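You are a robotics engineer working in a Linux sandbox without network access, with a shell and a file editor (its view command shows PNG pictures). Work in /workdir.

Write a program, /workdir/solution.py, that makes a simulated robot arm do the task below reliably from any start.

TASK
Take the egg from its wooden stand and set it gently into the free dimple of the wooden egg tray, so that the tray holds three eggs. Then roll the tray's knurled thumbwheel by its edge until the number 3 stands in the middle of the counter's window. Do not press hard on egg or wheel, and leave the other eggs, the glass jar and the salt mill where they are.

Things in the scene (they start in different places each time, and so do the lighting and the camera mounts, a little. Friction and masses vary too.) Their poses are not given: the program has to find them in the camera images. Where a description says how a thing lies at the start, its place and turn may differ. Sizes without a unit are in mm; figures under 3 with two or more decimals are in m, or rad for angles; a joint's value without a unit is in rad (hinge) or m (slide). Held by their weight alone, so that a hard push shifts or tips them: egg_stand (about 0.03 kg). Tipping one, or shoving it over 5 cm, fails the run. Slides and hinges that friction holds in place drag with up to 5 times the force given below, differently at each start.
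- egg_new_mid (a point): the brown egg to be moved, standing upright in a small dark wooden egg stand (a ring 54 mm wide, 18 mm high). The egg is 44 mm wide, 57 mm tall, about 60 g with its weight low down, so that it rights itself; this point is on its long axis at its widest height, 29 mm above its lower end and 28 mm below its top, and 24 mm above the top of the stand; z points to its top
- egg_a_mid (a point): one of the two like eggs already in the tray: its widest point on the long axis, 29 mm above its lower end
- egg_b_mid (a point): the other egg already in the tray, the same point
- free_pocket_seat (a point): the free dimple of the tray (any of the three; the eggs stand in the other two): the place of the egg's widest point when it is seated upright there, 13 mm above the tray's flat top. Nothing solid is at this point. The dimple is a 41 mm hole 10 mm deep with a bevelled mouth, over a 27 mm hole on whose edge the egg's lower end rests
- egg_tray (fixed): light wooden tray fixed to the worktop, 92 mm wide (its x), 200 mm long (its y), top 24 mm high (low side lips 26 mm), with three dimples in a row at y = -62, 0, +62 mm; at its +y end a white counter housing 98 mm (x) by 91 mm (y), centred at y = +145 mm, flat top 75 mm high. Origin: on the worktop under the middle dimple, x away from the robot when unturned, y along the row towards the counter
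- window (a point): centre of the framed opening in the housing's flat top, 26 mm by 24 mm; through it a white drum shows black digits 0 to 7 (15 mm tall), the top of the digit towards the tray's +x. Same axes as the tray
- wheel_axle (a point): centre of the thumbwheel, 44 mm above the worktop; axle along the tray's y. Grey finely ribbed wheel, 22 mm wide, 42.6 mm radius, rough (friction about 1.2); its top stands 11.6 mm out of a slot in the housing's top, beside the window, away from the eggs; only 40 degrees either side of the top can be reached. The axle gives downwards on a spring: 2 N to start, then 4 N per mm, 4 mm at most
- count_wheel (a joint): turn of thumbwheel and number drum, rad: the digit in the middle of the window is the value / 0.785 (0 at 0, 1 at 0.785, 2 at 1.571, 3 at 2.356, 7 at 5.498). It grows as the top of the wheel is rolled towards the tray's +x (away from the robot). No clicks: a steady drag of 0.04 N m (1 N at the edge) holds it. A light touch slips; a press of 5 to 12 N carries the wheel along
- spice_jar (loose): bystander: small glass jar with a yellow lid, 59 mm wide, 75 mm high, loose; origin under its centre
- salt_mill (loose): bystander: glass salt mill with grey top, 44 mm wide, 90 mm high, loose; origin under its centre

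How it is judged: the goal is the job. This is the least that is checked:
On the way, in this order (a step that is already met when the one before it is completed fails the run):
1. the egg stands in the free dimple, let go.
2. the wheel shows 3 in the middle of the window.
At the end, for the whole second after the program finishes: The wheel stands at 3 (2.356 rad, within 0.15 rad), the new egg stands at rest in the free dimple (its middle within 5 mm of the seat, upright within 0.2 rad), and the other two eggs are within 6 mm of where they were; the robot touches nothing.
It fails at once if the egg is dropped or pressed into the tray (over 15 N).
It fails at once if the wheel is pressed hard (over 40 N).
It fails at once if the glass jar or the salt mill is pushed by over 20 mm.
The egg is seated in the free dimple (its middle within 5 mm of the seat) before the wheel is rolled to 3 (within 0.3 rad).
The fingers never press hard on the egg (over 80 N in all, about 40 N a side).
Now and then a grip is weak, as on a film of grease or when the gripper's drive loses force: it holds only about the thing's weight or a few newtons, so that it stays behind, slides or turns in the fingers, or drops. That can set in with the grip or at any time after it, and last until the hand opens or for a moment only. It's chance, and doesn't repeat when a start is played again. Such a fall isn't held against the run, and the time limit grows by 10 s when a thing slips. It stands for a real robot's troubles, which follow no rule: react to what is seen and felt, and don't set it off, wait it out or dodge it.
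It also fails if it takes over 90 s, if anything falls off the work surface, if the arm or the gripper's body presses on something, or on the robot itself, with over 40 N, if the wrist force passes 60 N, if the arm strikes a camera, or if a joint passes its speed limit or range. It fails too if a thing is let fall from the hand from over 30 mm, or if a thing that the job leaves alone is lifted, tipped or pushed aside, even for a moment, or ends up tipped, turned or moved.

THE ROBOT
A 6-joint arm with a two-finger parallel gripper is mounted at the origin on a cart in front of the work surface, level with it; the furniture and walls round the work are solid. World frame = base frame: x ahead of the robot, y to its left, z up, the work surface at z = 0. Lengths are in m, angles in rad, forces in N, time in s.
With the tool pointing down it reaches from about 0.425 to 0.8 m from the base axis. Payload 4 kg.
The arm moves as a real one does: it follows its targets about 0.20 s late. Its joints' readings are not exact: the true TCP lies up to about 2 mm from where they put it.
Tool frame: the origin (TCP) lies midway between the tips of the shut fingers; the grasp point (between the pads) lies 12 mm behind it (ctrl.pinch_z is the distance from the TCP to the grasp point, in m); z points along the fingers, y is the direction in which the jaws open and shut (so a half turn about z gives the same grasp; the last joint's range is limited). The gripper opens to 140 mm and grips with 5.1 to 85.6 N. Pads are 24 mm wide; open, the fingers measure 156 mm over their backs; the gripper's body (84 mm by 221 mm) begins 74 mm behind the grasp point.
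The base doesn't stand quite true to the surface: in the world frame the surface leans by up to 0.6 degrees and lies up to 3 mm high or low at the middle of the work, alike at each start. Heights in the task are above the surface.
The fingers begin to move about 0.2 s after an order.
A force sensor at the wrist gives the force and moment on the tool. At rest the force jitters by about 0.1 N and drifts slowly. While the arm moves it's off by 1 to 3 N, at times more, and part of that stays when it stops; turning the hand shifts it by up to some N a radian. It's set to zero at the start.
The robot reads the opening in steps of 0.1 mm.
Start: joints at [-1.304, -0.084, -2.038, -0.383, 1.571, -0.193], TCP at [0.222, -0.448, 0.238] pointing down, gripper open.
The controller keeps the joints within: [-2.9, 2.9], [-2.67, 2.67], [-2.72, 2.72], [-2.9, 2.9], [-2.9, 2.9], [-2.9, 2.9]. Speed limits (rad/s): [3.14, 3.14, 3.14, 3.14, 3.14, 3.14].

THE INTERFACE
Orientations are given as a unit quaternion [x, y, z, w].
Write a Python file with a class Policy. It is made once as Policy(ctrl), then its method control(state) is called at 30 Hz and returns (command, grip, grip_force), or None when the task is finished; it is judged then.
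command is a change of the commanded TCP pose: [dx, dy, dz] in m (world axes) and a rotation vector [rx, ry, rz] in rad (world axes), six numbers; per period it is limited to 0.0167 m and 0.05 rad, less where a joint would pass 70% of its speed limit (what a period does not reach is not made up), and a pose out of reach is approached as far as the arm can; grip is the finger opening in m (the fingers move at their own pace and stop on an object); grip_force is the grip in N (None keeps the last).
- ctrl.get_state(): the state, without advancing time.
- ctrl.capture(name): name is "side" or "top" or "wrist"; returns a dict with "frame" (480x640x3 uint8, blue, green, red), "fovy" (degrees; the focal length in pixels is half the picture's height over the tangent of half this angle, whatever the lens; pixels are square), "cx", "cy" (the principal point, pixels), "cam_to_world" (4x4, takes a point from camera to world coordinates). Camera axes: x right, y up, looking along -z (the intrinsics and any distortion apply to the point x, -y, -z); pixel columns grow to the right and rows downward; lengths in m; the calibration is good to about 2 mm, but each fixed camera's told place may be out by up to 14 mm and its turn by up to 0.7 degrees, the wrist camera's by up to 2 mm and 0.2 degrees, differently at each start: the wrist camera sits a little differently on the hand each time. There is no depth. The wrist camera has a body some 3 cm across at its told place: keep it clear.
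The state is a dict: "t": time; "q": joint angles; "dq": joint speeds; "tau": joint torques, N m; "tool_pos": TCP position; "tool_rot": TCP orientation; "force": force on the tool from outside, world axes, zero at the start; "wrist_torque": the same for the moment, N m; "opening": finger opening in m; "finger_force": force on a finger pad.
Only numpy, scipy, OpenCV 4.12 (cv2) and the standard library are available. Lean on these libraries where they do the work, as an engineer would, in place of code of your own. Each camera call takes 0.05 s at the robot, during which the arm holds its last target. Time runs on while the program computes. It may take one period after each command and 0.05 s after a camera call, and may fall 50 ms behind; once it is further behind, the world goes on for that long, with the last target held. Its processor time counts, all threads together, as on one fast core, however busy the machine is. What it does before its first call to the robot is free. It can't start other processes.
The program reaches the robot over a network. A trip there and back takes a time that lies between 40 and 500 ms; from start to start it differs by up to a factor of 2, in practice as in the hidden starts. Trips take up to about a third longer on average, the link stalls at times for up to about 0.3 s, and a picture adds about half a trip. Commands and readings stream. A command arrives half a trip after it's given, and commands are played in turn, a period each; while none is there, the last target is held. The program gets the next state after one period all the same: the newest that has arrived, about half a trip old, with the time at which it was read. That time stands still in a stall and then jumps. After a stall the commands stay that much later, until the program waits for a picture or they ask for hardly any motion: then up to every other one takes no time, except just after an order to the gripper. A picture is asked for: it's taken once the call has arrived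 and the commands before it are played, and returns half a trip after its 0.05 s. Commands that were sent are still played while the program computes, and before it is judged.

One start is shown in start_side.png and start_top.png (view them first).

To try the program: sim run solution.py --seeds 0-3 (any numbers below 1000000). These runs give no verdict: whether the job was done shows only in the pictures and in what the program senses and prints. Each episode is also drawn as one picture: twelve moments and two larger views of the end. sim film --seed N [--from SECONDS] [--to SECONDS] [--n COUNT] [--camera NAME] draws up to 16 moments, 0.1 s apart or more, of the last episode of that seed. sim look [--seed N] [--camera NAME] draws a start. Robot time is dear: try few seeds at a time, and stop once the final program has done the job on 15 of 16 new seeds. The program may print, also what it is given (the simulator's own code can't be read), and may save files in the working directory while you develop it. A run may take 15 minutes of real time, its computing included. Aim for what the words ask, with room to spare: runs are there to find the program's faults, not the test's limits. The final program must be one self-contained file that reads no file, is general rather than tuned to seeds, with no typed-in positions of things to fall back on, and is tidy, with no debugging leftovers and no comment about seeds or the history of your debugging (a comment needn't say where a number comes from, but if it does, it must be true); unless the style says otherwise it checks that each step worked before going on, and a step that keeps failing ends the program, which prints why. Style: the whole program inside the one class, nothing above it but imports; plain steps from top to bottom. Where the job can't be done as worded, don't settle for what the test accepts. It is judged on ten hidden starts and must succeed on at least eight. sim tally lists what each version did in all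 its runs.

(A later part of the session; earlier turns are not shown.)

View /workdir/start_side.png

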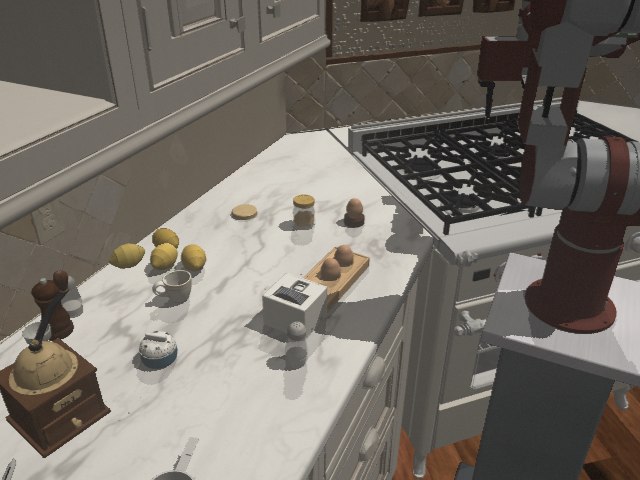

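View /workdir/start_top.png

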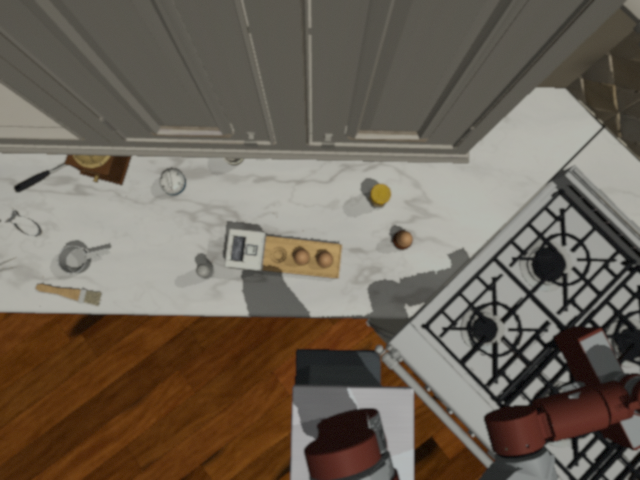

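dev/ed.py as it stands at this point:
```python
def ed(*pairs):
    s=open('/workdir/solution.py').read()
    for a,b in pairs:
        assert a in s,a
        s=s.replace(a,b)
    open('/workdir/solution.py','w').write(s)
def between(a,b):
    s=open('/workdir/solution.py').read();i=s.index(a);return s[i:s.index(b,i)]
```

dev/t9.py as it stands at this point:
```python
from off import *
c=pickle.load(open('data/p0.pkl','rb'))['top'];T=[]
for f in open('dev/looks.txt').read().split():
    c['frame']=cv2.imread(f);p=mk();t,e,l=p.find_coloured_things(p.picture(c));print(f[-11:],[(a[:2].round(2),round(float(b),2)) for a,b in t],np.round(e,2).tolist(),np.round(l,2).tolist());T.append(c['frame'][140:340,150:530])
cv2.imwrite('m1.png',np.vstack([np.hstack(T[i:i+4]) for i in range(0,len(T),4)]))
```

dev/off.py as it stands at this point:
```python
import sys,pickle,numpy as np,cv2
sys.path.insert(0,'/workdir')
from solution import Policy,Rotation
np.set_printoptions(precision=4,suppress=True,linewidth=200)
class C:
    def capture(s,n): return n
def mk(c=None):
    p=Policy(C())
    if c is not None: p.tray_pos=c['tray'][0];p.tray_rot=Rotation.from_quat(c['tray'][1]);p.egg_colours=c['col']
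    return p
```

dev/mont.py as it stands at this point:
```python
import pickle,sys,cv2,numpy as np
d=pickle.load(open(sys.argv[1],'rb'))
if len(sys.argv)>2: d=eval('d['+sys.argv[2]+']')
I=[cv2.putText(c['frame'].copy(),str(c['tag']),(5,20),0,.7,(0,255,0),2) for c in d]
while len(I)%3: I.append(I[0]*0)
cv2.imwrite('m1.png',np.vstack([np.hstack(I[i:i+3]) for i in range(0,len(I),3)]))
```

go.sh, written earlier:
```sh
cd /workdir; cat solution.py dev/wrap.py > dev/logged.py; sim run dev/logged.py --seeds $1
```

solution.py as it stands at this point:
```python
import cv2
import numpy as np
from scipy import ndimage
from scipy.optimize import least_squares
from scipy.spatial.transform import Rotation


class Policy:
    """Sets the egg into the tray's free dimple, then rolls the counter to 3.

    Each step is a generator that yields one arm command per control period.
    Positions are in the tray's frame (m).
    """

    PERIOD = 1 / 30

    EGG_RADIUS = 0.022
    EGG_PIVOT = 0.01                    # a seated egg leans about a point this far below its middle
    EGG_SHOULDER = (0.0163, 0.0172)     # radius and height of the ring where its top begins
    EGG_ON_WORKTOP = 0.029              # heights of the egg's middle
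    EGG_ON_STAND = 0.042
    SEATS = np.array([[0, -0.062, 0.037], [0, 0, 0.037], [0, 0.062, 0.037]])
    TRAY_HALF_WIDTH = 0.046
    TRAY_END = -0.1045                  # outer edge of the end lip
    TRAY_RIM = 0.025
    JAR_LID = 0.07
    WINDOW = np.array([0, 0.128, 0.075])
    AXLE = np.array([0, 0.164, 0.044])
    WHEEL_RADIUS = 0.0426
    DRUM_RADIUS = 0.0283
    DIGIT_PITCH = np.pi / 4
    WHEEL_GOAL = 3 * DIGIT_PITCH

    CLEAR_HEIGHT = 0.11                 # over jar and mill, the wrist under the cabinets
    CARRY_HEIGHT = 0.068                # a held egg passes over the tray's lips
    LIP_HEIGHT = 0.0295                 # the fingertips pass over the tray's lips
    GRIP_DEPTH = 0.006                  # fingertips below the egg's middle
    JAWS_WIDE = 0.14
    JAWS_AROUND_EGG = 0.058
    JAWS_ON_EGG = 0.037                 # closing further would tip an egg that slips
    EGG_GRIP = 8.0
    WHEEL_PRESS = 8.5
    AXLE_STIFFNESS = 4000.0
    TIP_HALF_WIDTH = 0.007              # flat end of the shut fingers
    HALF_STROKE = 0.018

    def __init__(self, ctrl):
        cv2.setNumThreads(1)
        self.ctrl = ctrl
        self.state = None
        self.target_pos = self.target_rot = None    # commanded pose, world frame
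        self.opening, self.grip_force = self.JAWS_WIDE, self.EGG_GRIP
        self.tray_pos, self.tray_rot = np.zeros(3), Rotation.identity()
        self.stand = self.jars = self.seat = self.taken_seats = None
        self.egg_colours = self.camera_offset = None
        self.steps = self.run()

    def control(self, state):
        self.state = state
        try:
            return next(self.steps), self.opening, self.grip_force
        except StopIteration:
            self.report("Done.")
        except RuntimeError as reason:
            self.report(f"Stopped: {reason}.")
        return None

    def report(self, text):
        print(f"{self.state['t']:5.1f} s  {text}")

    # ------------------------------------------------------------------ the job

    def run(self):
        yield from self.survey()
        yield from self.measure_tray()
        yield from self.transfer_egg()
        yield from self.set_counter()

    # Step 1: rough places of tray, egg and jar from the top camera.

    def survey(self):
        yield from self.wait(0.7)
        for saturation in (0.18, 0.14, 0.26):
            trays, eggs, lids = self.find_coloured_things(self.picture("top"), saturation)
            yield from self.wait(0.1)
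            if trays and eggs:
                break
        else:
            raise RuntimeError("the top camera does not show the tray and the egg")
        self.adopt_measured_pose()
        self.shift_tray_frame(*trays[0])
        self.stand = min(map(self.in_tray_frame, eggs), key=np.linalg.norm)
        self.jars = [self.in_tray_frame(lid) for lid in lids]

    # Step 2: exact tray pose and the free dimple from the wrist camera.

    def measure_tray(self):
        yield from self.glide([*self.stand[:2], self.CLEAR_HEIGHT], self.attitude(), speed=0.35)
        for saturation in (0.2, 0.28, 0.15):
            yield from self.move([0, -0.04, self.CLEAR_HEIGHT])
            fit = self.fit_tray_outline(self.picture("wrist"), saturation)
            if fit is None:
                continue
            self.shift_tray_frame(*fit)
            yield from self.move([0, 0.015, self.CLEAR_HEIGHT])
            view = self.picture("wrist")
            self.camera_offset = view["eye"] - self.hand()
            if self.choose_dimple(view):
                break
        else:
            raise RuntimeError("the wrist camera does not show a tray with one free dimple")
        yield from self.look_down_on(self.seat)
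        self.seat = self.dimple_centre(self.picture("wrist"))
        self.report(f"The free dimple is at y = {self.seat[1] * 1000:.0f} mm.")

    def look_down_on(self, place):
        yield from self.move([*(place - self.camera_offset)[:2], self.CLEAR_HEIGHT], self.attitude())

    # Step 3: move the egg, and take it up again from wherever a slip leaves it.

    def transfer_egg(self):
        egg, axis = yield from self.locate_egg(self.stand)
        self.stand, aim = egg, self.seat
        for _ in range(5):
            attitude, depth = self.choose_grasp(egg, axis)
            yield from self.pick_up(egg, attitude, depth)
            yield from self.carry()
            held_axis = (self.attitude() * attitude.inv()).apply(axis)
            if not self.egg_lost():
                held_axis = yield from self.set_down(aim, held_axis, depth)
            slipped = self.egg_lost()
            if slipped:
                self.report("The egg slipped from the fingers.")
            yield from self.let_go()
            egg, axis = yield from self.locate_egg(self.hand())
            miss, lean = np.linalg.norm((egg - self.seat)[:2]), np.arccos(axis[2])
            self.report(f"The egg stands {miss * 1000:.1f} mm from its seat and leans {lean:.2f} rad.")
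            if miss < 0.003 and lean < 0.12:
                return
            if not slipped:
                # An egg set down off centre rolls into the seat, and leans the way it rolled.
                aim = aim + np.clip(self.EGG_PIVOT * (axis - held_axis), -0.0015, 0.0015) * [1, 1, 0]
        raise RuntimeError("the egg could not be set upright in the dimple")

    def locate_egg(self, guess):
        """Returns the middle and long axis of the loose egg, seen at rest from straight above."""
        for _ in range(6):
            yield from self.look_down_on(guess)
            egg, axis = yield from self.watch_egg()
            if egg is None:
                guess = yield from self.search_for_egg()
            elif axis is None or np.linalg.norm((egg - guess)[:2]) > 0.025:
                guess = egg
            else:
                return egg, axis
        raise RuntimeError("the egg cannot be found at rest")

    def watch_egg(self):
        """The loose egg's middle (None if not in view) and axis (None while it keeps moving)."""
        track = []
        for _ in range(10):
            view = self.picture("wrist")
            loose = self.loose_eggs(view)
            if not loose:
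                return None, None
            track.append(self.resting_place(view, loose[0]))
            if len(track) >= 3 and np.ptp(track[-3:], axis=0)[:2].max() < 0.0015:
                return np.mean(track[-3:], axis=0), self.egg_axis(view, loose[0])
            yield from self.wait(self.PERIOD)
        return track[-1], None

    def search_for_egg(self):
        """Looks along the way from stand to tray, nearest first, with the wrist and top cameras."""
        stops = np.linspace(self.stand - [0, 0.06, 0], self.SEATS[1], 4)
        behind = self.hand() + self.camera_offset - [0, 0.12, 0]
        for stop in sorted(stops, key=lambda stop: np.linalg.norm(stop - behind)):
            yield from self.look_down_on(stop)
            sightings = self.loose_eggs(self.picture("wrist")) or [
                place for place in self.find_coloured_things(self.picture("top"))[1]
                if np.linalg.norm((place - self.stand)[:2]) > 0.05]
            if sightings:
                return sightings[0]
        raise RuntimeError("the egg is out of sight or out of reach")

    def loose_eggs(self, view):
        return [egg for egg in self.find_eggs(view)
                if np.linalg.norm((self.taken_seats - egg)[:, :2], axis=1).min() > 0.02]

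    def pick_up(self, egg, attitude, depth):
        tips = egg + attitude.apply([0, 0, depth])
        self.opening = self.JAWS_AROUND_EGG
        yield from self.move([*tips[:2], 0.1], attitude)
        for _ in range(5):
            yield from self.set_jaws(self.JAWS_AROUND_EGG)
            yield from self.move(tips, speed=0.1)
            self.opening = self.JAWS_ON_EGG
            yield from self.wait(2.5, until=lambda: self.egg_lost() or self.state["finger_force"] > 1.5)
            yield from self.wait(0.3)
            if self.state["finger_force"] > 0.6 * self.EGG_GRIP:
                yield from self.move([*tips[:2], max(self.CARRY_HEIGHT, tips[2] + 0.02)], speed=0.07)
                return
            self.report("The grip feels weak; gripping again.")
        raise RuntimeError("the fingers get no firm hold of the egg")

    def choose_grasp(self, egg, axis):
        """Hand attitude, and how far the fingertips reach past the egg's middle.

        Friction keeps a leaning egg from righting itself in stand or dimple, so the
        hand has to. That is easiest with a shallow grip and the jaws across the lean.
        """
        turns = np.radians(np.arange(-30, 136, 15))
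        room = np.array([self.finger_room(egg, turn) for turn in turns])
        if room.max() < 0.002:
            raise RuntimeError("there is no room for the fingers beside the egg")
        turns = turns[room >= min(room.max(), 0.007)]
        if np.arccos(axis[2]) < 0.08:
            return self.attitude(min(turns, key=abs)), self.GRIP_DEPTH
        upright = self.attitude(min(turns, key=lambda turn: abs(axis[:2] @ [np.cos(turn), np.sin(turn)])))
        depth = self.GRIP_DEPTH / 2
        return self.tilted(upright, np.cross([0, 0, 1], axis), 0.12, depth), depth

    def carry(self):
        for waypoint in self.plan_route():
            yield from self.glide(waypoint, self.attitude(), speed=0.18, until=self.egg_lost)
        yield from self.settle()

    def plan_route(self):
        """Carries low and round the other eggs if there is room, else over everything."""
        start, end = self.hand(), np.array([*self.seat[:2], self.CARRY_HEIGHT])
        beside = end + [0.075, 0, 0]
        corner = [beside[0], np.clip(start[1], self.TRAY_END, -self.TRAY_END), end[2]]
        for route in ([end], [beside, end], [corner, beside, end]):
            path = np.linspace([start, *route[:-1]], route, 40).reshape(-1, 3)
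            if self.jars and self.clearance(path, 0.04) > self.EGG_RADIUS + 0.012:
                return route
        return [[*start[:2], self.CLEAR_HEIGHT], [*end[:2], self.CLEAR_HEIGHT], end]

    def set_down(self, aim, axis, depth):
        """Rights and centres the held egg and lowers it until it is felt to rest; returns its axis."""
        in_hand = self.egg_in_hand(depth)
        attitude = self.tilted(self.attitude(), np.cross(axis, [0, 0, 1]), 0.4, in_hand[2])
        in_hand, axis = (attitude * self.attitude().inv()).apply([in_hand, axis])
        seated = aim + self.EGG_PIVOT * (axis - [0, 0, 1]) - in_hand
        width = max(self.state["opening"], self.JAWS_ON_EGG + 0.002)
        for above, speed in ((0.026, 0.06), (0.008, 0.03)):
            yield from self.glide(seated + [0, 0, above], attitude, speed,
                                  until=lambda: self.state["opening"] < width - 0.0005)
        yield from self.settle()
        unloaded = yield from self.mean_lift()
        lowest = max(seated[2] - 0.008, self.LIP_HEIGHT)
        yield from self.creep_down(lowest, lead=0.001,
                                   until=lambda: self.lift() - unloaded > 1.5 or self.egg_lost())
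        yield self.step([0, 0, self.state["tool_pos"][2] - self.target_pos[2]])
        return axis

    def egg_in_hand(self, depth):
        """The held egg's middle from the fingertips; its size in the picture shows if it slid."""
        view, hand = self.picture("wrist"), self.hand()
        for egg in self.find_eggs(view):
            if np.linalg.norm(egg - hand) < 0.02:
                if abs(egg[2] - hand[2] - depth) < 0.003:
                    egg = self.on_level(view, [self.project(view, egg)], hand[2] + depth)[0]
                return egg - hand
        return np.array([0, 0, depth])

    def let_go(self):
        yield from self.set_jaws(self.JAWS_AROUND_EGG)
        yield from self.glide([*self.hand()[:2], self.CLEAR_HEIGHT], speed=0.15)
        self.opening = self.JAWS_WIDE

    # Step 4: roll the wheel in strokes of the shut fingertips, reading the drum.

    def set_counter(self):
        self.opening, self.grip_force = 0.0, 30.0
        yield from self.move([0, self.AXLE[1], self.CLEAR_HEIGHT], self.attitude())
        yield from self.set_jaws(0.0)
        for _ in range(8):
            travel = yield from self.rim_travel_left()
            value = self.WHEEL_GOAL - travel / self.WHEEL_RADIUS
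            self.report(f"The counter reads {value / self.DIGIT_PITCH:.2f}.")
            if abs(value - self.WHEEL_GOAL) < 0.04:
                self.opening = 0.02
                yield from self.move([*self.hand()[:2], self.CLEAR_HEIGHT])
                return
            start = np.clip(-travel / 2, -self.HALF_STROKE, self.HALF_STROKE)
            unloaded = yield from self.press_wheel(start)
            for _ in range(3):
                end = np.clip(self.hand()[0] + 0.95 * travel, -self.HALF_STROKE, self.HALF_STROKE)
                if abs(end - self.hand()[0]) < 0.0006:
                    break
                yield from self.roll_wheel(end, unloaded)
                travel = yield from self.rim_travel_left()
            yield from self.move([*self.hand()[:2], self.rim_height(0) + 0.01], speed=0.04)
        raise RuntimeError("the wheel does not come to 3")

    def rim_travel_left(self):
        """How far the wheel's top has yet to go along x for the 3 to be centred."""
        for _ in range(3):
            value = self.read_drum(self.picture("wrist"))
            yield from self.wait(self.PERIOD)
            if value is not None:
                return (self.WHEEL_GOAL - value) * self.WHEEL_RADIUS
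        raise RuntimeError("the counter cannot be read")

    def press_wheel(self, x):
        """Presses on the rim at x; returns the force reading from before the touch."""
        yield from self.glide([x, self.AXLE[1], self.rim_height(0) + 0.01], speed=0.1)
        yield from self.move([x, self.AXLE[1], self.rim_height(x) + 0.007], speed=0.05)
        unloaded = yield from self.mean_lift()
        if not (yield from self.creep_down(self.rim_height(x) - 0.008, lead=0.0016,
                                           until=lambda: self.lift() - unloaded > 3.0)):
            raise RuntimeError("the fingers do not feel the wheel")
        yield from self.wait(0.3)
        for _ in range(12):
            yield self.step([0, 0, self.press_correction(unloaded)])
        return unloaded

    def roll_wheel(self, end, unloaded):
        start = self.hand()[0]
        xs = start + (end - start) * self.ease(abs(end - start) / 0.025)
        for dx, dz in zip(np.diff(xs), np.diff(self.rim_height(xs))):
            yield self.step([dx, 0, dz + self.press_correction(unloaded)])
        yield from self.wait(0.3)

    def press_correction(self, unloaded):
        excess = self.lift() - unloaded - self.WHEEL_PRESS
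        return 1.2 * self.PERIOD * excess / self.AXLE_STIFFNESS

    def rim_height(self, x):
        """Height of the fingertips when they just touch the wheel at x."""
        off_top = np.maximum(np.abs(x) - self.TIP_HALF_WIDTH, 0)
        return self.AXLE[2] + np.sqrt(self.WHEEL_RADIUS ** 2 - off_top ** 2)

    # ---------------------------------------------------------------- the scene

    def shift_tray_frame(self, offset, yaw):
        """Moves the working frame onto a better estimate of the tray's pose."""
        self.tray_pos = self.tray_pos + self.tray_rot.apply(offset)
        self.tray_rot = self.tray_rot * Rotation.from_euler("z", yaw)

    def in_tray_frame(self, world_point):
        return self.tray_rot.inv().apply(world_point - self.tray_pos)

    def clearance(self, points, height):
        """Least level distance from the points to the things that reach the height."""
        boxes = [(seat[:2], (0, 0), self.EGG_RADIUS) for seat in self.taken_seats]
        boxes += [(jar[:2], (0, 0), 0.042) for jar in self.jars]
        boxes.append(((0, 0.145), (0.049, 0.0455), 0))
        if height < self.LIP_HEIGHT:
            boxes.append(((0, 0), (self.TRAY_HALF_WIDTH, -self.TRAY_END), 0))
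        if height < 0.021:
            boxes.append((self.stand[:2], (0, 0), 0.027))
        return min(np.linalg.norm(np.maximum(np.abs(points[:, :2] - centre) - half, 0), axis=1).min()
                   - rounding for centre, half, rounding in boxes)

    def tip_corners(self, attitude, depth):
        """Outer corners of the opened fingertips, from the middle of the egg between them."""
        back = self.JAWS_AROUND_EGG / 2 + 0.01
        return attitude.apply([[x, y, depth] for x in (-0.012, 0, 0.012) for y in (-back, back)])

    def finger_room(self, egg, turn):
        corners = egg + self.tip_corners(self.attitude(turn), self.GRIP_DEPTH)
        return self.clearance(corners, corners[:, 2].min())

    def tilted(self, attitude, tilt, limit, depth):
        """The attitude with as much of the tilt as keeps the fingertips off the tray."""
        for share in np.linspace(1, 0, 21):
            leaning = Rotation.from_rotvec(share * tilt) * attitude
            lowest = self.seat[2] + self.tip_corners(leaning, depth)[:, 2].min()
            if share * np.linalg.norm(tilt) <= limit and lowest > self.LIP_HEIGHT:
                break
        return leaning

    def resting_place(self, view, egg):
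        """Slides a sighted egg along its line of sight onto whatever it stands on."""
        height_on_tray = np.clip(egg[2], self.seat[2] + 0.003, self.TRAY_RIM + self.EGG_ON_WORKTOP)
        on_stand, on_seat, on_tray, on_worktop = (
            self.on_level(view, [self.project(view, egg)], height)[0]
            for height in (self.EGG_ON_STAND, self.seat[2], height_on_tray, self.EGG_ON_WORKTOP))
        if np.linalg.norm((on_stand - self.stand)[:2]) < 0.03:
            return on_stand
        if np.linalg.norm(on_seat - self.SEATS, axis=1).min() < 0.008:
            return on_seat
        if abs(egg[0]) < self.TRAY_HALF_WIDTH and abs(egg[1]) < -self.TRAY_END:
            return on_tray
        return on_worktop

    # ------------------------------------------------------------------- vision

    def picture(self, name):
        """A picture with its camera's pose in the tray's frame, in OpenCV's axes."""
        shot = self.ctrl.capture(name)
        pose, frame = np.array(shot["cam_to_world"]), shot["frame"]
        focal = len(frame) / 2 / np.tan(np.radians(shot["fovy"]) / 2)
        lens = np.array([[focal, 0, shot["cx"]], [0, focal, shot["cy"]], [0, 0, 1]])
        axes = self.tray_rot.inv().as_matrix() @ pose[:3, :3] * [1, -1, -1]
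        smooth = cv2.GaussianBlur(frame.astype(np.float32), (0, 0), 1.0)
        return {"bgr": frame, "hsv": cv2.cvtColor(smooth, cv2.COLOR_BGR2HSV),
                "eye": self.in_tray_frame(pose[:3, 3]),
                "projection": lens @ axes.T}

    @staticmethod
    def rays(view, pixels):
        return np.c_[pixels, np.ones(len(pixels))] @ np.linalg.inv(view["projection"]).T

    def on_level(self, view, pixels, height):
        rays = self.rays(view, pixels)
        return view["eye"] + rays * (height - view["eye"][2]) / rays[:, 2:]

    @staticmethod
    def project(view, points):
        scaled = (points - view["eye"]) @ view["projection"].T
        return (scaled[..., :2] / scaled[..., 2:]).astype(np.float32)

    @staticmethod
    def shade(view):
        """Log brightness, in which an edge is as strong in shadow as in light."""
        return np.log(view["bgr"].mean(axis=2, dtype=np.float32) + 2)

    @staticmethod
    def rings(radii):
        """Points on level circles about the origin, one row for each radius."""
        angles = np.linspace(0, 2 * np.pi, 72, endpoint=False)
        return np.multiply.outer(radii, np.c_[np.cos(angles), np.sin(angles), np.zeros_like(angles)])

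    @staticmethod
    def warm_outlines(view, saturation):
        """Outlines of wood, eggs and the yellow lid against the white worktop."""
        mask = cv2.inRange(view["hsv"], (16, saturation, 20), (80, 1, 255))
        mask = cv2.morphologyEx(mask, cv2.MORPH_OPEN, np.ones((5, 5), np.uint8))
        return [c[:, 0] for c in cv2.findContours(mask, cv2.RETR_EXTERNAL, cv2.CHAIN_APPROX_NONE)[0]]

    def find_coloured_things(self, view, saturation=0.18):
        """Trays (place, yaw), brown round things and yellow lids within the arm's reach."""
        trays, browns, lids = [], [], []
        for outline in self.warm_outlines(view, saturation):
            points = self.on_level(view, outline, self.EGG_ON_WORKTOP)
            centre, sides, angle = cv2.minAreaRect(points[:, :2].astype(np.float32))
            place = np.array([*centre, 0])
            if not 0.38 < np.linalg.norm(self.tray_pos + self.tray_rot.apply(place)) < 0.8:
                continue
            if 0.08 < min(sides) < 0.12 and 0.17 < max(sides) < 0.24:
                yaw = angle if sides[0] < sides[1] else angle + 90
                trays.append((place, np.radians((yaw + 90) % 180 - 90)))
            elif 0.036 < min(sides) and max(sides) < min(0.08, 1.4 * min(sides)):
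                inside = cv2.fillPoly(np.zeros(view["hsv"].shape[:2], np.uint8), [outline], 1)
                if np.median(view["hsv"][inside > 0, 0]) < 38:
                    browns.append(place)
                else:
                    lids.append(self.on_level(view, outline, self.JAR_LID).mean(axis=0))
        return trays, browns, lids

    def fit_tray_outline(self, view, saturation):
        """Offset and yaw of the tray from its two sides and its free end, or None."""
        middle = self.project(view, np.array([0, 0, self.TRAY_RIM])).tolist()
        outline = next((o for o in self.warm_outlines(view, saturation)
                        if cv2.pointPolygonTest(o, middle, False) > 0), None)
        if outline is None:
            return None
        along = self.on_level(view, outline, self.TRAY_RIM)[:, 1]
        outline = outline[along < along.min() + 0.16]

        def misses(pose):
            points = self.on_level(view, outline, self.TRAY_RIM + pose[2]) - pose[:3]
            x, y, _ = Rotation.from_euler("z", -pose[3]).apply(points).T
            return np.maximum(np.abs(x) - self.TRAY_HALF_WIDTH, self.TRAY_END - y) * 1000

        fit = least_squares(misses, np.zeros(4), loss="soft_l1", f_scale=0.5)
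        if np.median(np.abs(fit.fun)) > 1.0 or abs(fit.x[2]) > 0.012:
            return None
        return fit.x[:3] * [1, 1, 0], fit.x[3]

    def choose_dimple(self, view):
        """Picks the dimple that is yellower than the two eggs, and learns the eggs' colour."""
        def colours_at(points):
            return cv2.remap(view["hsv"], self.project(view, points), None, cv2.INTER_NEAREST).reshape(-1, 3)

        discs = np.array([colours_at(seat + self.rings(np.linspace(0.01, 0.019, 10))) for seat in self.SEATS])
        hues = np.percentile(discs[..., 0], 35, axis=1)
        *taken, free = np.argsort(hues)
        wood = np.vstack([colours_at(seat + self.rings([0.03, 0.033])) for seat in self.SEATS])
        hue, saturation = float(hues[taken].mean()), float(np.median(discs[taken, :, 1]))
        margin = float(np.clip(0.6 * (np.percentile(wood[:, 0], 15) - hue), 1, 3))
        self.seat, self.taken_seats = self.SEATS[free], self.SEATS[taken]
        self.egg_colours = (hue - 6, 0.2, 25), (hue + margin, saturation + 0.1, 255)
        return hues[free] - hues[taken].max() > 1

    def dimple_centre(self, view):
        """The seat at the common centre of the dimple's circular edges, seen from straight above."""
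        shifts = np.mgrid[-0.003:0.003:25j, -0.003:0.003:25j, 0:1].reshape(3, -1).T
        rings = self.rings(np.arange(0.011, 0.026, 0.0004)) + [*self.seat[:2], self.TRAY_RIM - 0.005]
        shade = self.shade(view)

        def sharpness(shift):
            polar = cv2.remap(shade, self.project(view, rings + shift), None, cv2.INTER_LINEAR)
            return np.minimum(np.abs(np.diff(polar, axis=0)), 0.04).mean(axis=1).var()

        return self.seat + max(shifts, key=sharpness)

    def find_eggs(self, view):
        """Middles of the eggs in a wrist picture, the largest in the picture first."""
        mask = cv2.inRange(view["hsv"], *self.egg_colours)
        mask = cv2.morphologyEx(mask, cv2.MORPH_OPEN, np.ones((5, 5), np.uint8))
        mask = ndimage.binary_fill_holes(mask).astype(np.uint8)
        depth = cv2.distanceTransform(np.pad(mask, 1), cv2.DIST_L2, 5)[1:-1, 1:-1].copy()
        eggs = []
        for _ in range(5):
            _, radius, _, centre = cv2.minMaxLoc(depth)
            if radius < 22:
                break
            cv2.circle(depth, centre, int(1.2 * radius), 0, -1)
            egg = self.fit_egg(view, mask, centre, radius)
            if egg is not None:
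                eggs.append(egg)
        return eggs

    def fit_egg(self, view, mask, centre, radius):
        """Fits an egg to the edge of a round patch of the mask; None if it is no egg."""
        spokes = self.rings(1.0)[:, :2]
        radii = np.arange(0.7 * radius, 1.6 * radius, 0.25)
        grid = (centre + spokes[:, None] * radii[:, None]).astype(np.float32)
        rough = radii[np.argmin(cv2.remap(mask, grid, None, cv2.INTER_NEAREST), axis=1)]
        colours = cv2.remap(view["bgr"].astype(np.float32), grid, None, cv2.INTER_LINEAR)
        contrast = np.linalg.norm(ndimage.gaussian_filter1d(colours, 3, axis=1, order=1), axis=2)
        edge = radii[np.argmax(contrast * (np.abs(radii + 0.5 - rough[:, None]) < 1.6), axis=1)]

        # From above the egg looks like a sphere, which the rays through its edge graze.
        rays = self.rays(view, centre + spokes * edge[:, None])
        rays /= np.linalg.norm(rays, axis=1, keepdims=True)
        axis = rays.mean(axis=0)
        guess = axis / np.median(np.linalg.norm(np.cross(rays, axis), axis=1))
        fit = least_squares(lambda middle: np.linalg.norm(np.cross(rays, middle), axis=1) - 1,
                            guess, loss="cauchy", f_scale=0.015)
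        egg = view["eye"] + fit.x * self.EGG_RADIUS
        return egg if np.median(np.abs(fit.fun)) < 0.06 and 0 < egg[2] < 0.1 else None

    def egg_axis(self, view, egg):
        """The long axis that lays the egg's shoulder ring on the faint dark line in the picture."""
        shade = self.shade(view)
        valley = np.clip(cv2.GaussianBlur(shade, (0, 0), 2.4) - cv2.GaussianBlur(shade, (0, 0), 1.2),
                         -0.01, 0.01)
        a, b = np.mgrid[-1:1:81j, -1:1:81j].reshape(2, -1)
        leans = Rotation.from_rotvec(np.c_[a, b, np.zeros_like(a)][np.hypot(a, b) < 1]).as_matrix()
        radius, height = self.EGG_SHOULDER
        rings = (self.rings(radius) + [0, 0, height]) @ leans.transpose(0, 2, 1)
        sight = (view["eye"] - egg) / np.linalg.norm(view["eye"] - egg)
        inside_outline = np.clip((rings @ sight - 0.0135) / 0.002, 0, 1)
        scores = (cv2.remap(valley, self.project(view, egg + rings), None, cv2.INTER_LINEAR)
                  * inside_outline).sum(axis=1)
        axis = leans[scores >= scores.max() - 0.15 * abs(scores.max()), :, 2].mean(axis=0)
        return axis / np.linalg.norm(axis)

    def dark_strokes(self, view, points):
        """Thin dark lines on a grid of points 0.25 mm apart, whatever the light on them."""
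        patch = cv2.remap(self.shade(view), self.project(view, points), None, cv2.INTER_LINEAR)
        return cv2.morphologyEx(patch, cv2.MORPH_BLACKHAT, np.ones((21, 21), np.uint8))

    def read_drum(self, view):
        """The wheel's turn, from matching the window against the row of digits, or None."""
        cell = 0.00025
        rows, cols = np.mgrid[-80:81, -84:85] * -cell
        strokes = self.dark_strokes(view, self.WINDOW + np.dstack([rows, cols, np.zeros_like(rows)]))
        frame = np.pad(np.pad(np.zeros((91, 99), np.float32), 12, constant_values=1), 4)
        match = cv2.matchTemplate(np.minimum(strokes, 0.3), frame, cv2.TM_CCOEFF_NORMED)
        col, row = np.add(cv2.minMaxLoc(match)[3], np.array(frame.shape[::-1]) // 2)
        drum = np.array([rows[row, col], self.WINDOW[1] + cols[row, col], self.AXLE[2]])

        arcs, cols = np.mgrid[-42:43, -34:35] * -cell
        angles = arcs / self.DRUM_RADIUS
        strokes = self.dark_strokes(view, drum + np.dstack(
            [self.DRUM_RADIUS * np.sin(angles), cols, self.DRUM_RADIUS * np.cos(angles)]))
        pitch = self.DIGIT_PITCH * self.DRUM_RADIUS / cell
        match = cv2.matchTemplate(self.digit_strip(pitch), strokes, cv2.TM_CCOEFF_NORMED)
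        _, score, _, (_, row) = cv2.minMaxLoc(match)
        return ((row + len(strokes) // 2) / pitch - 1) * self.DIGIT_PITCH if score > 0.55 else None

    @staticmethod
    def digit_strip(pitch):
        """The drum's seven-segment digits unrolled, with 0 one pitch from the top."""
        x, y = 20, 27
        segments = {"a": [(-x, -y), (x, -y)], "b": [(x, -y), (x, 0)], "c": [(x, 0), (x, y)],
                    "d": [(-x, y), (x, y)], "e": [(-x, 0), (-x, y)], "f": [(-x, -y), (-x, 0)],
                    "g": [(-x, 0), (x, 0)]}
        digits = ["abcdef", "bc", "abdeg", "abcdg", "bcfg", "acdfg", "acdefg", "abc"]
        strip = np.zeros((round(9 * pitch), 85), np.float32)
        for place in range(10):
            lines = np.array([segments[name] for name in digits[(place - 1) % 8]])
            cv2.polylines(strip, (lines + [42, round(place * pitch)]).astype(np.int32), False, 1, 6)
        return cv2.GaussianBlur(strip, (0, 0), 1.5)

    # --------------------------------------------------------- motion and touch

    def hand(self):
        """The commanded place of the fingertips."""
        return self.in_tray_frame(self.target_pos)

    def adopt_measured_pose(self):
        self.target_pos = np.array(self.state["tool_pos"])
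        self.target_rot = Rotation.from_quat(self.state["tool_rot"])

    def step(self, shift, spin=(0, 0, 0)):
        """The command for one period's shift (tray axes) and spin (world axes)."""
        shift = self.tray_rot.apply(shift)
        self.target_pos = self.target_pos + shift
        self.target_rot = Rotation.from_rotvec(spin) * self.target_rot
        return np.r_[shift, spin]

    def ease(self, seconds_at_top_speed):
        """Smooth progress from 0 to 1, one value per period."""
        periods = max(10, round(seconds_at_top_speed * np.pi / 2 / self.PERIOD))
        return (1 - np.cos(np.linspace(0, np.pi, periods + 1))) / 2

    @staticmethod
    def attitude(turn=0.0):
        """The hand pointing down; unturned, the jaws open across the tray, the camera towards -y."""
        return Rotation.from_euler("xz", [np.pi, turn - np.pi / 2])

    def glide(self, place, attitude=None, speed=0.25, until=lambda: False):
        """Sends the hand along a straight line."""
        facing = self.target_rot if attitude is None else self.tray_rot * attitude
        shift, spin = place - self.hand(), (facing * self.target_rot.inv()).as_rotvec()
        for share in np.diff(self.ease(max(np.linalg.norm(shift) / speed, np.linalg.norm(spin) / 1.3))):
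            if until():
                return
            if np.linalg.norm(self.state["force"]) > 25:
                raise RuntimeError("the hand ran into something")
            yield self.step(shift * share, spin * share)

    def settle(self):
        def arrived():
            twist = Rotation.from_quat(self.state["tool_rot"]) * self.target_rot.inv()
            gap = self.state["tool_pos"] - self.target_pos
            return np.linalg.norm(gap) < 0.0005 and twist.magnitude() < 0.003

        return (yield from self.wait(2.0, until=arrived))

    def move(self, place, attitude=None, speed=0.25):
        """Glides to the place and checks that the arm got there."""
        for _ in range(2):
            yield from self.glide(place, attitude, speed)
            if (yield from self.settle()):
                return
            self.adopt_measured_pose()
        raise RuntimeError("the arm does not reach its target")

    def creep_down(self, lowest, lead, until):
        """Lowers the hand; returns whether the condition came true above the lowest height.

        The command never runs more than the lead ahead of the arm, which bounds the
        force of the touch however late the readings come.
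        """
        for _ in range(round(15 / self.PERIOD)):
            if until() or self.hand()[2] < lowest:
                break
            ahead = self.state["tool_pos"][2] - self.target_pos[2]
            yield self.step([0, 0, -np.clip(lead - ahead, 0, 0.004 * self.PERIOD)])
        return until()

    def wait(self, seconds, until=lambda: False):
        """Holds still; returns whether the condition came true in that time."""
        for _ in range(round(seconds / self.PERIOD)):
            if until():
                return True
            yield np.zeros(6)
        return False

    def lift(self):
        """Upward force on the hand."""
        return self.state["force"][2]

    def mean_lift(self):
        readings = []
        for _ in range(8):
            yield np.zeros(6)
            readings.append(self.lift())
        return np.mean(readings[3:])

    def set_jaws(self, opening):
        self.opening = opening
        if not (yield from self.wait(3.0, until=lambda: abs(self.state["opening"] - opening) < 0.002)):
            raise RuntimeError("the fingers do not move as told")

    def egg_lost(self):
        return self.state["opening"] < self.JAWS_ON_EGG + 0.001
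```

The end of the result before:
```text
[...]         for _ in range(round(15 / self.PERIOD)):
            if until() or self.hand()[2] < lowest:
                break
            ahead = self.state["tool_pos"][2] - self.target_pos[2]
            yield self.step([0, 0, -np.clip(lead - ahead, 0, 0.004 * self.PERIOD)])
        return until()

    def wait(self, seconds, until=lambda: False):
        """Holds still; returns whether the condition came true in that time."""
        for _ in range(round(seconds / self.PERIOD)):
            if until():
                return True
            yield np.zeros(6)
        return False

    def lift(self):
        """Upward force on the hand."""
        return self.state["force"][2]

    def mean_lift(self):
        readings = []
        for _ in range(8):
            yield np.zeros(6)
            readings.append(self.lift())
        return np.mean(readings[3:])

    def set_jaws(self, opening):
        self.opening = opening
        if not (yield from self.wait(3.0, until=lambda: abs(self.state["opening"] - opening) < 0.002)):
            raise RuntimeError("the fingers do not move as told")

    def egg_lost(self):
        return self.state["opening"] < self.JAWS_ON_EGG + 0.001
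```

```bash
cd /workdir; cat > dev/e9.py <<'E'
from ed import *
ed(('0.036 < min(sides)','0.026 < min(sides)'),
(between('        along = self.on_level','\n        def misses'),'''        in_plain_view = self.on_level(view, outline, self.TRAY_RIM)[:, 1] < 0.035
        outline = outline[in_plain_view]
'''),
('''f_scale=0.5)
''','''f_scale=0.5)
        fit = least_squares(misses, fit.x, loss="cauchy", f_scale=0.5)
'''))
E
python3 dev/e9.py; python3 dev/t9.py | awk '{print NF}' | xargs;python3 dev/t9.py | head -1; mv data/r_* data/old; sh dev/go.sh 20,22,23,30
```

```text
10 10 10 10 10 10 10 11 10 10 10 10 10 11 10 11 10 10 10 11 13 10 10 10 10 11 13 13
look_11.png [(array([0.43, 0.11]), 0.03)] [[0.39, -0.09, 0.0]] [[0.63, -0.03, 0.07]]
seed 20: ran (58.54 s)
  peaks (forces smoothed over 0.04 s; joint_speed as a share of its limit): {'wrist_N': 9.95, 'joint_speed': 0.43}
  printed:
      8.6 s  The free dimple is at y = -60 mm.
       inhand [array([ 0.0003, -0.0005,  0.0029])]
     24.5 s  The egg stands 2.6 mm from its seat and leans 0.17 rad.
       inhand [array([0.0001, 0.0003, 0.0043])]
     39.0 s  The egg stands 0.9 mm from its seat and leans 0.09 rad.
     41.0 s  The counter reads 1.23.
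     48.7 s  The counter reads 2.33.
     56.5 s  The counter reads 3.00.
     57.1 s  Done.
    /workdir/data/r_46_9.pkl [0.4573 0.0931 0.    ] 0.02178833155552414 [-0.0444 -0.2108  0.042 ] [array([ 0.2035, -0.1551,  0.07  ])]
seed 22: ran (47.52 s)
  peaks (forces smoothed over 0.04 s; joint_speed as a share of its limit): {'wrist_N': 8.07, 'joint_speed': 0.26}
  printed:
      9.7 s  The free dimple is at y = 1 mm.
       inhand [array([0.0004, 0.0014, 0.0036])]
     29.2 s  The egg stands 0.4 mm from its seat and leans 0.06 rad.
     31.0 s  The counter reads 1.50.
     39.0 s  The counter reads 2.58.
     45.4 s  The counter reads 2.96.
     46.1 s  Done.
    /workdir/data/r_58_12.pkl [0.5781 0.1179 0.    ] 0.32410275122379717 [-0.1624 -0.215   0.042 ] [array([ 0.0385, -0.175 ,  0.07  ])]
seed 23: ran (52.19 s)
  peaks (forces smoothed over 0.04 s; joint_speed as a share of its limit): {'wrist_N': 12.51, 'joint_speed': 0.33}
  printed:
     11.2 s  The free dimple is at y = 64 mm.
       inhand [array([0.0005, 0.0004, 0.0081])]
     34.2 s  The egg stands 0.4 mm from its seat and leans 0.07 rad.
     35.7 s  The counter reads 1.50.
     43.7 s  The counter reads 2.59.
     50.1 s  The counter reads 2.98.
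     50.8 s  Done.
    /workdir/data/r_40_23.pkl [0.4036 0.2266 0.    ] 0.03449991982830317 [ 0.1455 -0.4402  0.042 ] [array([-0.0184,  0.4428,  0.07  ]), array([ 0.1984, -0.2754,  0.07  ])]
seed 30: ran (48.28 s)
  peaks (forces smoothed over 0.04 s; joint_speed as a share of its limit): {'wrist_N': 11.11, 'joint_speed': 0.34}
  printed:
      8.8 s  The free dimple is at y = 1 mm.
       inhand [array([0.0008, 0.0015, 0.0026])]
     27.8 s  The egg stands 0.8 mm from its seat and leans 0.06 rad.
     29.5 s  The counter reads 0.86.
     37.1 s  The counter reads 1.96.
     46.2 s  The counter reads 3.00.
     46.9 s  Done.
    /workdir/data/r_45_9.pkl [0.455  0.0909 0.    ] 0.06315882755005083 [-0.0391 -0.177   0.042 ] [array([ 0.1763, -0.1217,  0.07  ])]
seed 20 drawn, picture: /workdir/pics/film_23_20.png
seed 22 drawn, picture: /workdir/pics/film_23_22.png
seed 23 drawn, picture: /workdir/pics/film_23_23.png
seed 30 drawn, picture: /workdir/pics/film_23_30.png
4 run
```

```bash
cd /workdir; cat > dev/t10.py <<'E'
from off import *
for fn in sys.argv[1:]:
    print(fn);L=pickle.load(open(fn+'.log','rb'))
    for i in range(1,len(L)):
        if L[i][0].startswith('let_go') and L[i-1][0].startswith('set_down'):
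            r=L[i+2][1];print('   contact t %.1f'%r[0],(r[4:7]*1000).round(1),'F',(r[7:10]-np.mean([l[1][7:10] for l in L[i-45:i-30]],0)).round(1),'peak',max(l[1][9] for l in L[i-5:i+20]).round(1))
    for c in pickle.load(open(fn,'rb'))[3:]:
        p=mk(c);v=p.picture(c)
        if ' look_down' in c['tag']: p.seat=p.SEATS[np.argmin(abs(p.SEATS[:,1]-v['eye'][1]))];print('   seat',p.dimple_centre(v)*1000)
        if 'locate_egg/look' in c['tag'] or 'carry' in c['tag']: print('   ',c['tag'][:12],[((e*1000).round(1).tolist(),p.egg_axis(v,e)[:2].round(2).tolist()) for e in p.find_eggs(v)[:1]])
        if 'carry' in c['tag']:
            e=p.find_eggs(v)[0];h=p.in_tray_frame(c['st']['tool_pos']);print('      at depth',((p.on_level(v,[p.project(v,e)],h[2]+.006)[0]-h)*1000).round(1),'size',((e-h)*1000).round(1))
E
python3 dev/t10.py data/r_*.pkl data/old/r_{49_13,45_10,48_15,50_6,50_10}.pkl; python3 dev/mont.py data/r_46_9.pkl 1:12:2
```

View /workdir/m1.png

```text
data/r_40_23.pkl
   contact t 31.3 [ 1.  62.4 32.2] F [-0.2  1.1  2.3] peak 2.5
   seat [ 1.5 63.5 37. ]
    15.2 locate_ [([145.5, -440.2, 41.1], [-0.0, -0.0])]
    26.6 carry/s [([2.0, 63.9, 76.1], [-0.02, 0.01])]
      at depth [0.1 1.5 6. ] size [0.  0.5 8.1]
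    33.6 locate_ [([1.1, 63.6, 38.7], [-0.01, 0.07])]
data/r_45_9.pkl
   contact t 25.1 [ 0.2 -0.2 33.3] F [-1.1  1.   3.4] peak 3.9
   seat [ 0.75  1.   37.  ]
    10.7 locate_ [([-39.0, -177.1, 36.7], [-0.02, -0.0])]
    19.7 carry/s [([1.6, 2.5, 70.6], [-0.01, 0.01])]
      at depth [ 0.3 -0.1  6. ] size [0.4 1.5 2.5]
    27.4 locate_ [([0.3, 1.7, 34.2], [-0.04, 0.05])]
data/r_46_9.pkl
   contact t 21.8 [  0.4 -59.5  36.6] F [-1.2  1.   3.3] peak 3.2
   contact t 36.1 [ -0.1 -59.4  34.2] F [-0.3 -0.6  2.3] peak 3.3
   seat [  0.5 -60.   37. ]
    10.4 locate_ [([-44.8, -210.9, 64.6], [-0.09, -0.21])]
    17.7 carry/s [([0.8, -60.5, 70.9], [-0.05, -0.02])]
      at depth [ 0.3 -1.4  6. ] size [ 0.4 -0.   2.9]
    24.0 locate_ [([-0.0, -57.5, 35.9], [-0.06, 0.14])]
    30.8 carry/s [([0.6, -59.7, 72.3], [0.07, 0.2])]
      at depth [ 0.2 -0.5  6. ] size [0.3 0.2 4.4]
    38.5 locate_ [([1.2, -59.5, 36.1], [0.07, 0.06])]
data/r_58_12.pkl
   contact t 26.2 [ 0.9  0.6 33.7] F [-1.7  0.3  3.3] peak 4.1
   seat [ 1.25  1.   37.  ]
    12.3 locate_ [([-162.4, -215.0, 36.9], [-0.02, -0.0])]
    21.8 carry/s [([1.7, 2.4, 71.6], [-0.01, 0.01])]
      at depth [0.1 0.1 6. ] size [0.2 1.4 3.2]
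    28.6 locate_ [([0.9, 1.0, 37.8], [-0.05, 0.01])]
data/old/r_49_13.pkl
   contact t 29.2 [ 0.6  0.3 31.5] F [-2.4 -0.6  3.8] peak 5.9
   seat [ 0.75  0.25 37.  ]
    11.9 locate_ [([20.6, -257.4, 33.3], [-0.01, 0.0])]
    24.5 carry/s [([1.0, 1.1, 73.1], [-0.01, -0.01])]
      at depth [-0.2  0.6  6. ] size [-0.2  1.   5.1]
    31.7 locate_ [([0.4, 0.2, 35.3], [-0.05, -0.01])]
data/old/r_45_10.pkl
   contact t 29.3 [ 1.3 62.8 30.4] F [-0.9  0.6  2.9] peak 3.6
   seat [ 1.5  63.25 37.  ]
    13.8 locate_ [([258.9, -310.2, 38.9], [-0.02, -0.0])]
    24.4 carry/s [([1.6, 63.8, 75.3], [-0.01, -0.01])]
      at depth [-0.3  1.3  6. ] size [-0.3  0.7  7.3]
    31.7 locate_ [([1.2, 63.0, 36.3], [0.01, -0.0])]
data/old/r_48_15.pkl
   contact t 22.3 [ -1.2 -62.3  31.2] F [-0.8  0.8  2.4] peak 3.4
    17.4 carry/s [([1.2, -61.3, 74.7], [-0.04, -0.19])]
      at depth [1.  1.4 6. ] size [1.  1.1 6.7]
data/old/r_50_6.pkl
   contact t 21.7 [ -1.8 -62.3  32. ] F [-1.4  0.7  2.7] peak 3.8
    16.6 carry/s [([1.9, -61.4, 72.7], [-0.01, 0.01])]
      at depth [1.9 0.5 6. ] size [1.9 1.  4.7]
data/old/r_50_10.pkl
   contact t 38.7 [ 0.9 61.5 36.4] F [-1.5  0.1  2.9] peak 6.5
   seat [ 1.5  62.25 37.  ]
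    13.9 locate_ [([187.7, -369.4, 31.3], [-0.02, -0.01])]
    24.9 locate_ [([83.0, -114.4, 24.4], [-0.01, -0.0])]
    33.7 carry/s [([2.2, 63.2, 69.1], [-0.01, -0.01])]
      at depth [ 0.2 -1.   6. ] size [0.3 1.1 1.1]
    41.4 locate_ [([1.3, 62.6, 35.3], [-0.05, 0.0])]
```

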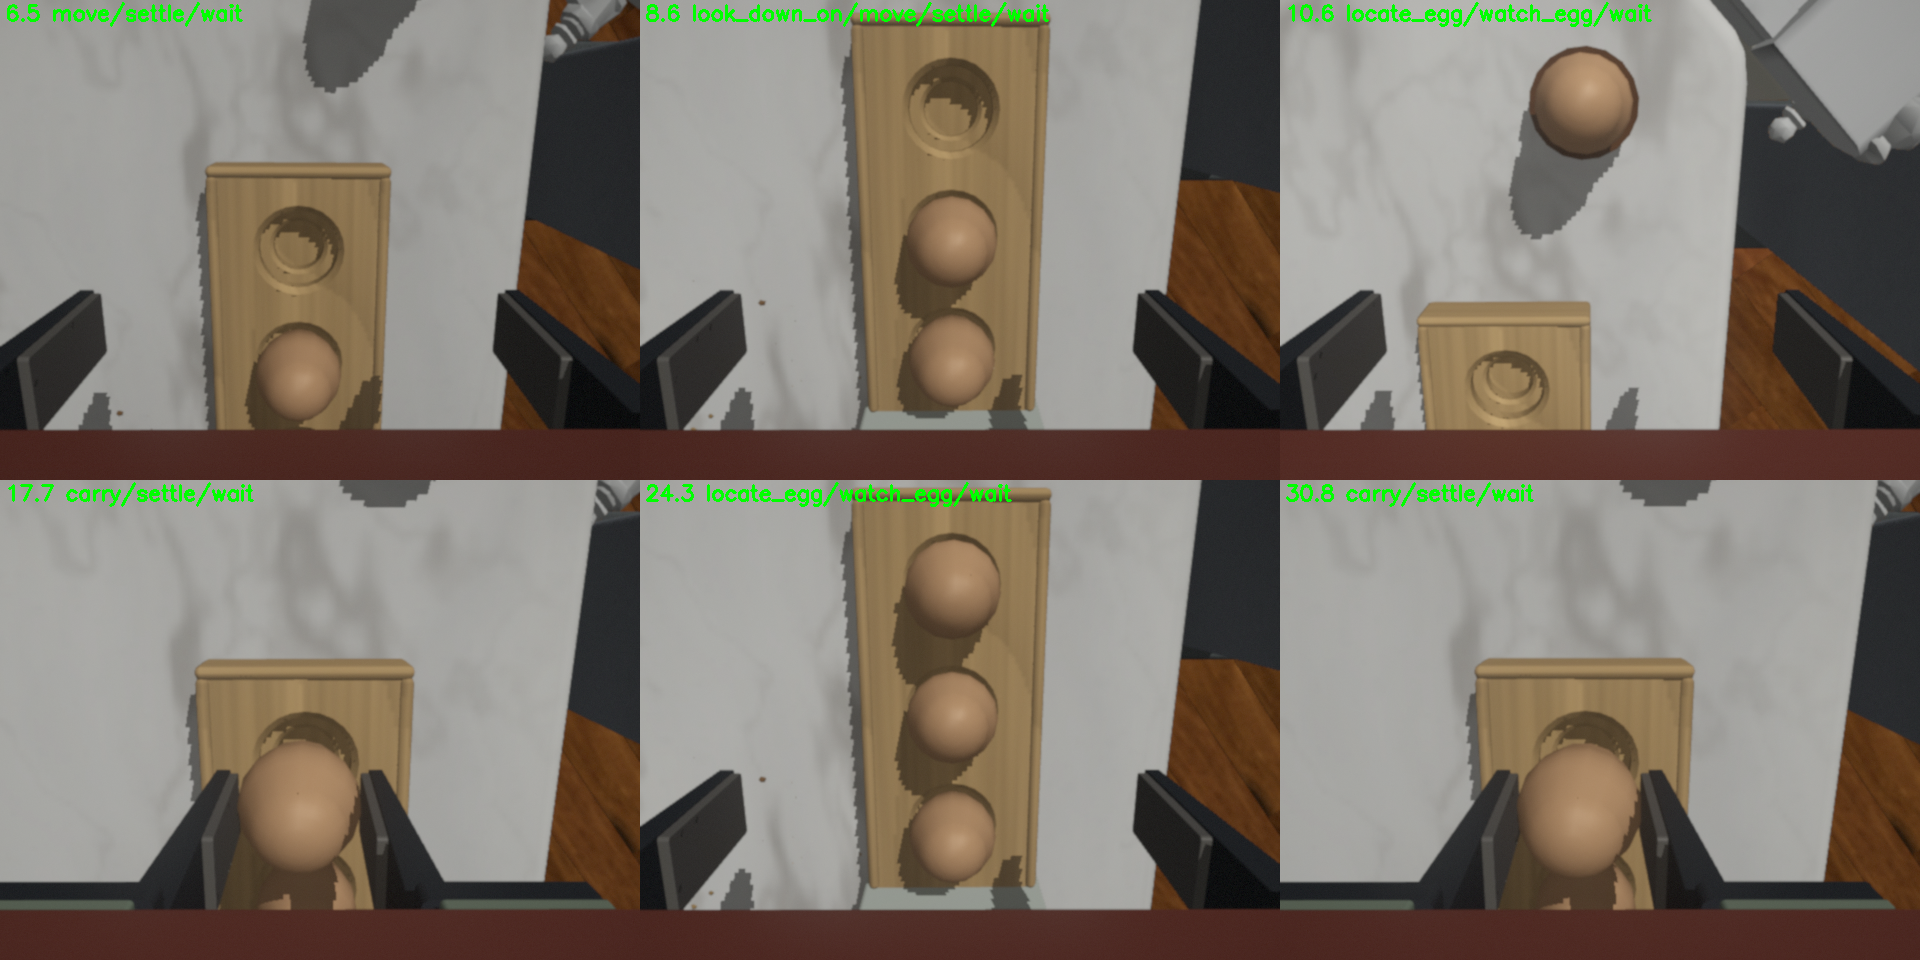

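```bash
cd /workdir; cat > dev/e10.py <<'E'
from ed import *
ed(('self.egg_axis(view, loose[0])','self.egg_axis(view, track[-1])'),
('''        egg, axis = yield from self.locate_egg(self.stand)
        self.stand, aim = egg, self.seat
''','''        egg, _ = yield from self.locate_egg(self.stand)
        self.stand, axis, aim = egg, self.UP, self.seat
'''),
('    PERIOD = 1 / 30\n','    PERIOD = 1 / 30\n    UP = np.array([0.0, 0.0, 1.0])\n'),
('np.cross([0, 0, 1], axis)','np.cross(self.UP, axis)'),('np.cross(axis, [0, 0, 1])','np.cross(axis, self.UP)'),('(axis - [0, 0, 1])','(axis - self.UP)'),
(between('                if abs(egg[2] - hand','        return np.array([0, 0, depth])'),'                return egg - hand - [0, self.EGG_SLANT_SHIFT, 0]\n'),
('    EGG_ON_WORKTOP =','    EGG_SLANT_SHIFT = 0.0008            # the held egg, seen at a slant, looks this much further off\n    EGG_ON_WORKTOP ='),
('miss < 0.003 and','miss < 0.0018 and'),
('0.38 < np.linalg.norm(self.tray_pos + self.tray_rot.apply(place)) < 0.8','0.35 < np.linalg.norm(self.tray_pos + self.tray_rot.apply(place)) < 0.76'),
('for outline in self.warm_outlines(view, saturation):','for outline in sorted(self.warm_outlines(view, saturation), key=cv2.contourArea, reverse=True):'),
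("within the arm's reach.","within reach, largest first."),
('min(map(self.in_tray_frame, eggs), key=np.linalg.norm)','self.in_tray_frame(eggs[0])'),
)
E
python3 dev/e10.py; python3 dev/t9.py | grep -c '\], \['; python3 dev/t9.py | grep -c '\[\]'; python3 - <<'E'
import sys,glob;sys.path.insert(0,'dev')
from off import *
orig=cv2.minMaxLoc
for fn in sorted(glob.glob('data/r_*.pkl')+glob.glob('data/old/r_*.pkl')):
    o=[];sc=[]
    for c in pickle.load(open(fn,'rb'))[3:]:
        p=mk(c);v=p.picture(c)
        if v['eye'][2]>1: continue
        if 'look' in c['tag']:
            for e in p.find_eggs(v):
                e=p.on_level(v,[p.project(v,e)],.042 if e[1]<-.1 else .037)[0];o.append('%d:%.2f'%(e[1]*1000,np.arccos(p.egg_axis(v,e)[2])))
        elif v['eye'][1]>.08:
            L=[];cv2.minMaxLoc=lambda m:(L.append(m),orig(m))[1];p.read_drum(v);cv2.minMaxLoc=orig
            m=L[1].max(1);k=m.argmax();b=m[k];m[max(k-10,0):k+10]=0;sc.append((b,b-m.max()))
    print(fn[-12:],' '.join(o),'| drum min score, margin',np.min(sc,0).round(2))
E
sim run solution.py --seeds 100-103
```

```text
0
0
/r_45_10.pkl -310:0.02 63:0.01 | drum min score, margin [0.91 0.09]
/r_46_16.pkl 1:0.02 64:0.01 -278:0.02 1:0.02 63:0.02 2:0.00 -196:0.01 -195:0.02 -60:0.05 1:0.02 64:0.01 | drum min score, margin [0.95 0.12]
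/r_48_15.pkl  | drum min score, margin [0.91 0.01]
/r_49_13.pkl 62:0.02 -257:0.01 0:0.05 62:0.02 | drum min score, margin [0.94 0.11]
/r_49_15.pkl  | drum min score, margin [0.93 0.1 ]
d/r_49_7.pkl 63:0.03 -229:0.00 1:0.08 63:0.03 0:0.08 62:0.00 2:0.24 63:0.01 0:0.05 63:0.02 | drum min score, margin [0.88 0.05]
/r_50_10.pkl -369:0.02 -113:0.03 -62:0.01 62:0.06 | drum min score, margin [0.95 0.08]
d/r_50_6.pkl  | drum min score, margin [0.94 0.12]
/r_57_-3.pkl  | drum min score, margin [0.95 0.14]
/r_40_23.pkl -440:0.00 63:0.06 | drum min score, margin [0.94 0.12]
a/r_45_9.pkl 63:0.03 -177:0.02 -59:0.03 1:0.07 63:0.04 | drum min score, margin [0.94 0.12]
a/r_46_9.pkl 2:0.08 65:0.02 -210:0.01 -57:0.16 2:0.07 65:0.02 -59:0.09 2:0.07 65:0.02 | drum min score, margin [0.89 0.  ]
/r_58_12.pkl 63:0.02 -214:0.02 0:0.05 63:0.02 | drum min score, margin [0.96 0.12]
seed 100: ran (49.6 s)
  peaks (forces smoothed over 0.04 s; joint_speed as a share of its limit): {'wrist_N': 8.89, 'joint_speed': 0.43}
  printed:
      9.8 s  The free dimple is at y = 2 mm.
     30.5 s  The egg stands 0.5 mm from its seat and leans 0.08 rad.
     32.4 s  The counter reads 1.26.
     40.2 s  The counter reads 2.35.
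     47.4 s  The counter reads 2.96.
     48.2 s  Done.
seed 101: ran (46.49 s)
  peaks (forces smoothed over 0.04 s; joint_speed as a share of its limit): {'wrist_N': 12.02, 'joint_speed': 0.31}
  printed:
      9.3 s  The free dimple is at y = -61 mm.
     26.8 s  The egg stands 0.5 mm from its seat and leans 0.08 rad.
     28.9 s  The counter reads 1.41.
     37.0 s  The counter reads 2.52.
     44.4 s  The counter reads 3.00.
     45.1 s  Done.
seed 102: ran (57.5 s)
  peaks (forces smoothed over 0.04 s; joint_speed as a share of its limit): {'wrist_N': 12.16, 'joint_speed': 0.34}
  printed:
     10.1 s  The free dimple is at y = -62 mm.
     31.1 s  The egg stands 0.5 mm from its seat and leans 0.08 rad.
     33.3 s  The counter reads 0.60.
     41.2 s  The counter reads 1.70.
     49.4 s  The counter reads 2.80.
     55.3 s  The counter reads 2.98.
     56.1 s  Done.
seed 103: ran (49.78 s)
  peaks (forces smoothed over 0.04 s; joint_speed as a share of its limit): {'wrist_N': 10.65, 'joint_speed': 0.3}
  printed:
      8.6 s  The free dimple is at y = 0 mm.
     30.8 s  The egg stands 0.8 mm from its seat and leans 0.07 rad.
     32.3 s  The counter reads 1.24.
     40.0 s  The counter reads 2.36.
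     47.7 s  The counter reads 3.00.
     48.4 s  Done.
seed 100 drawn, picture: /workdir/pics/film_27_100.png
seed 101 drawn, picture: /workdir/pics/film_27_101.png
seed 102 drawn, picture: /workdir/pics/film_27_102.png
seed 103 drawn, picture: /workdir/pics/film_27_103.png
4 run
```

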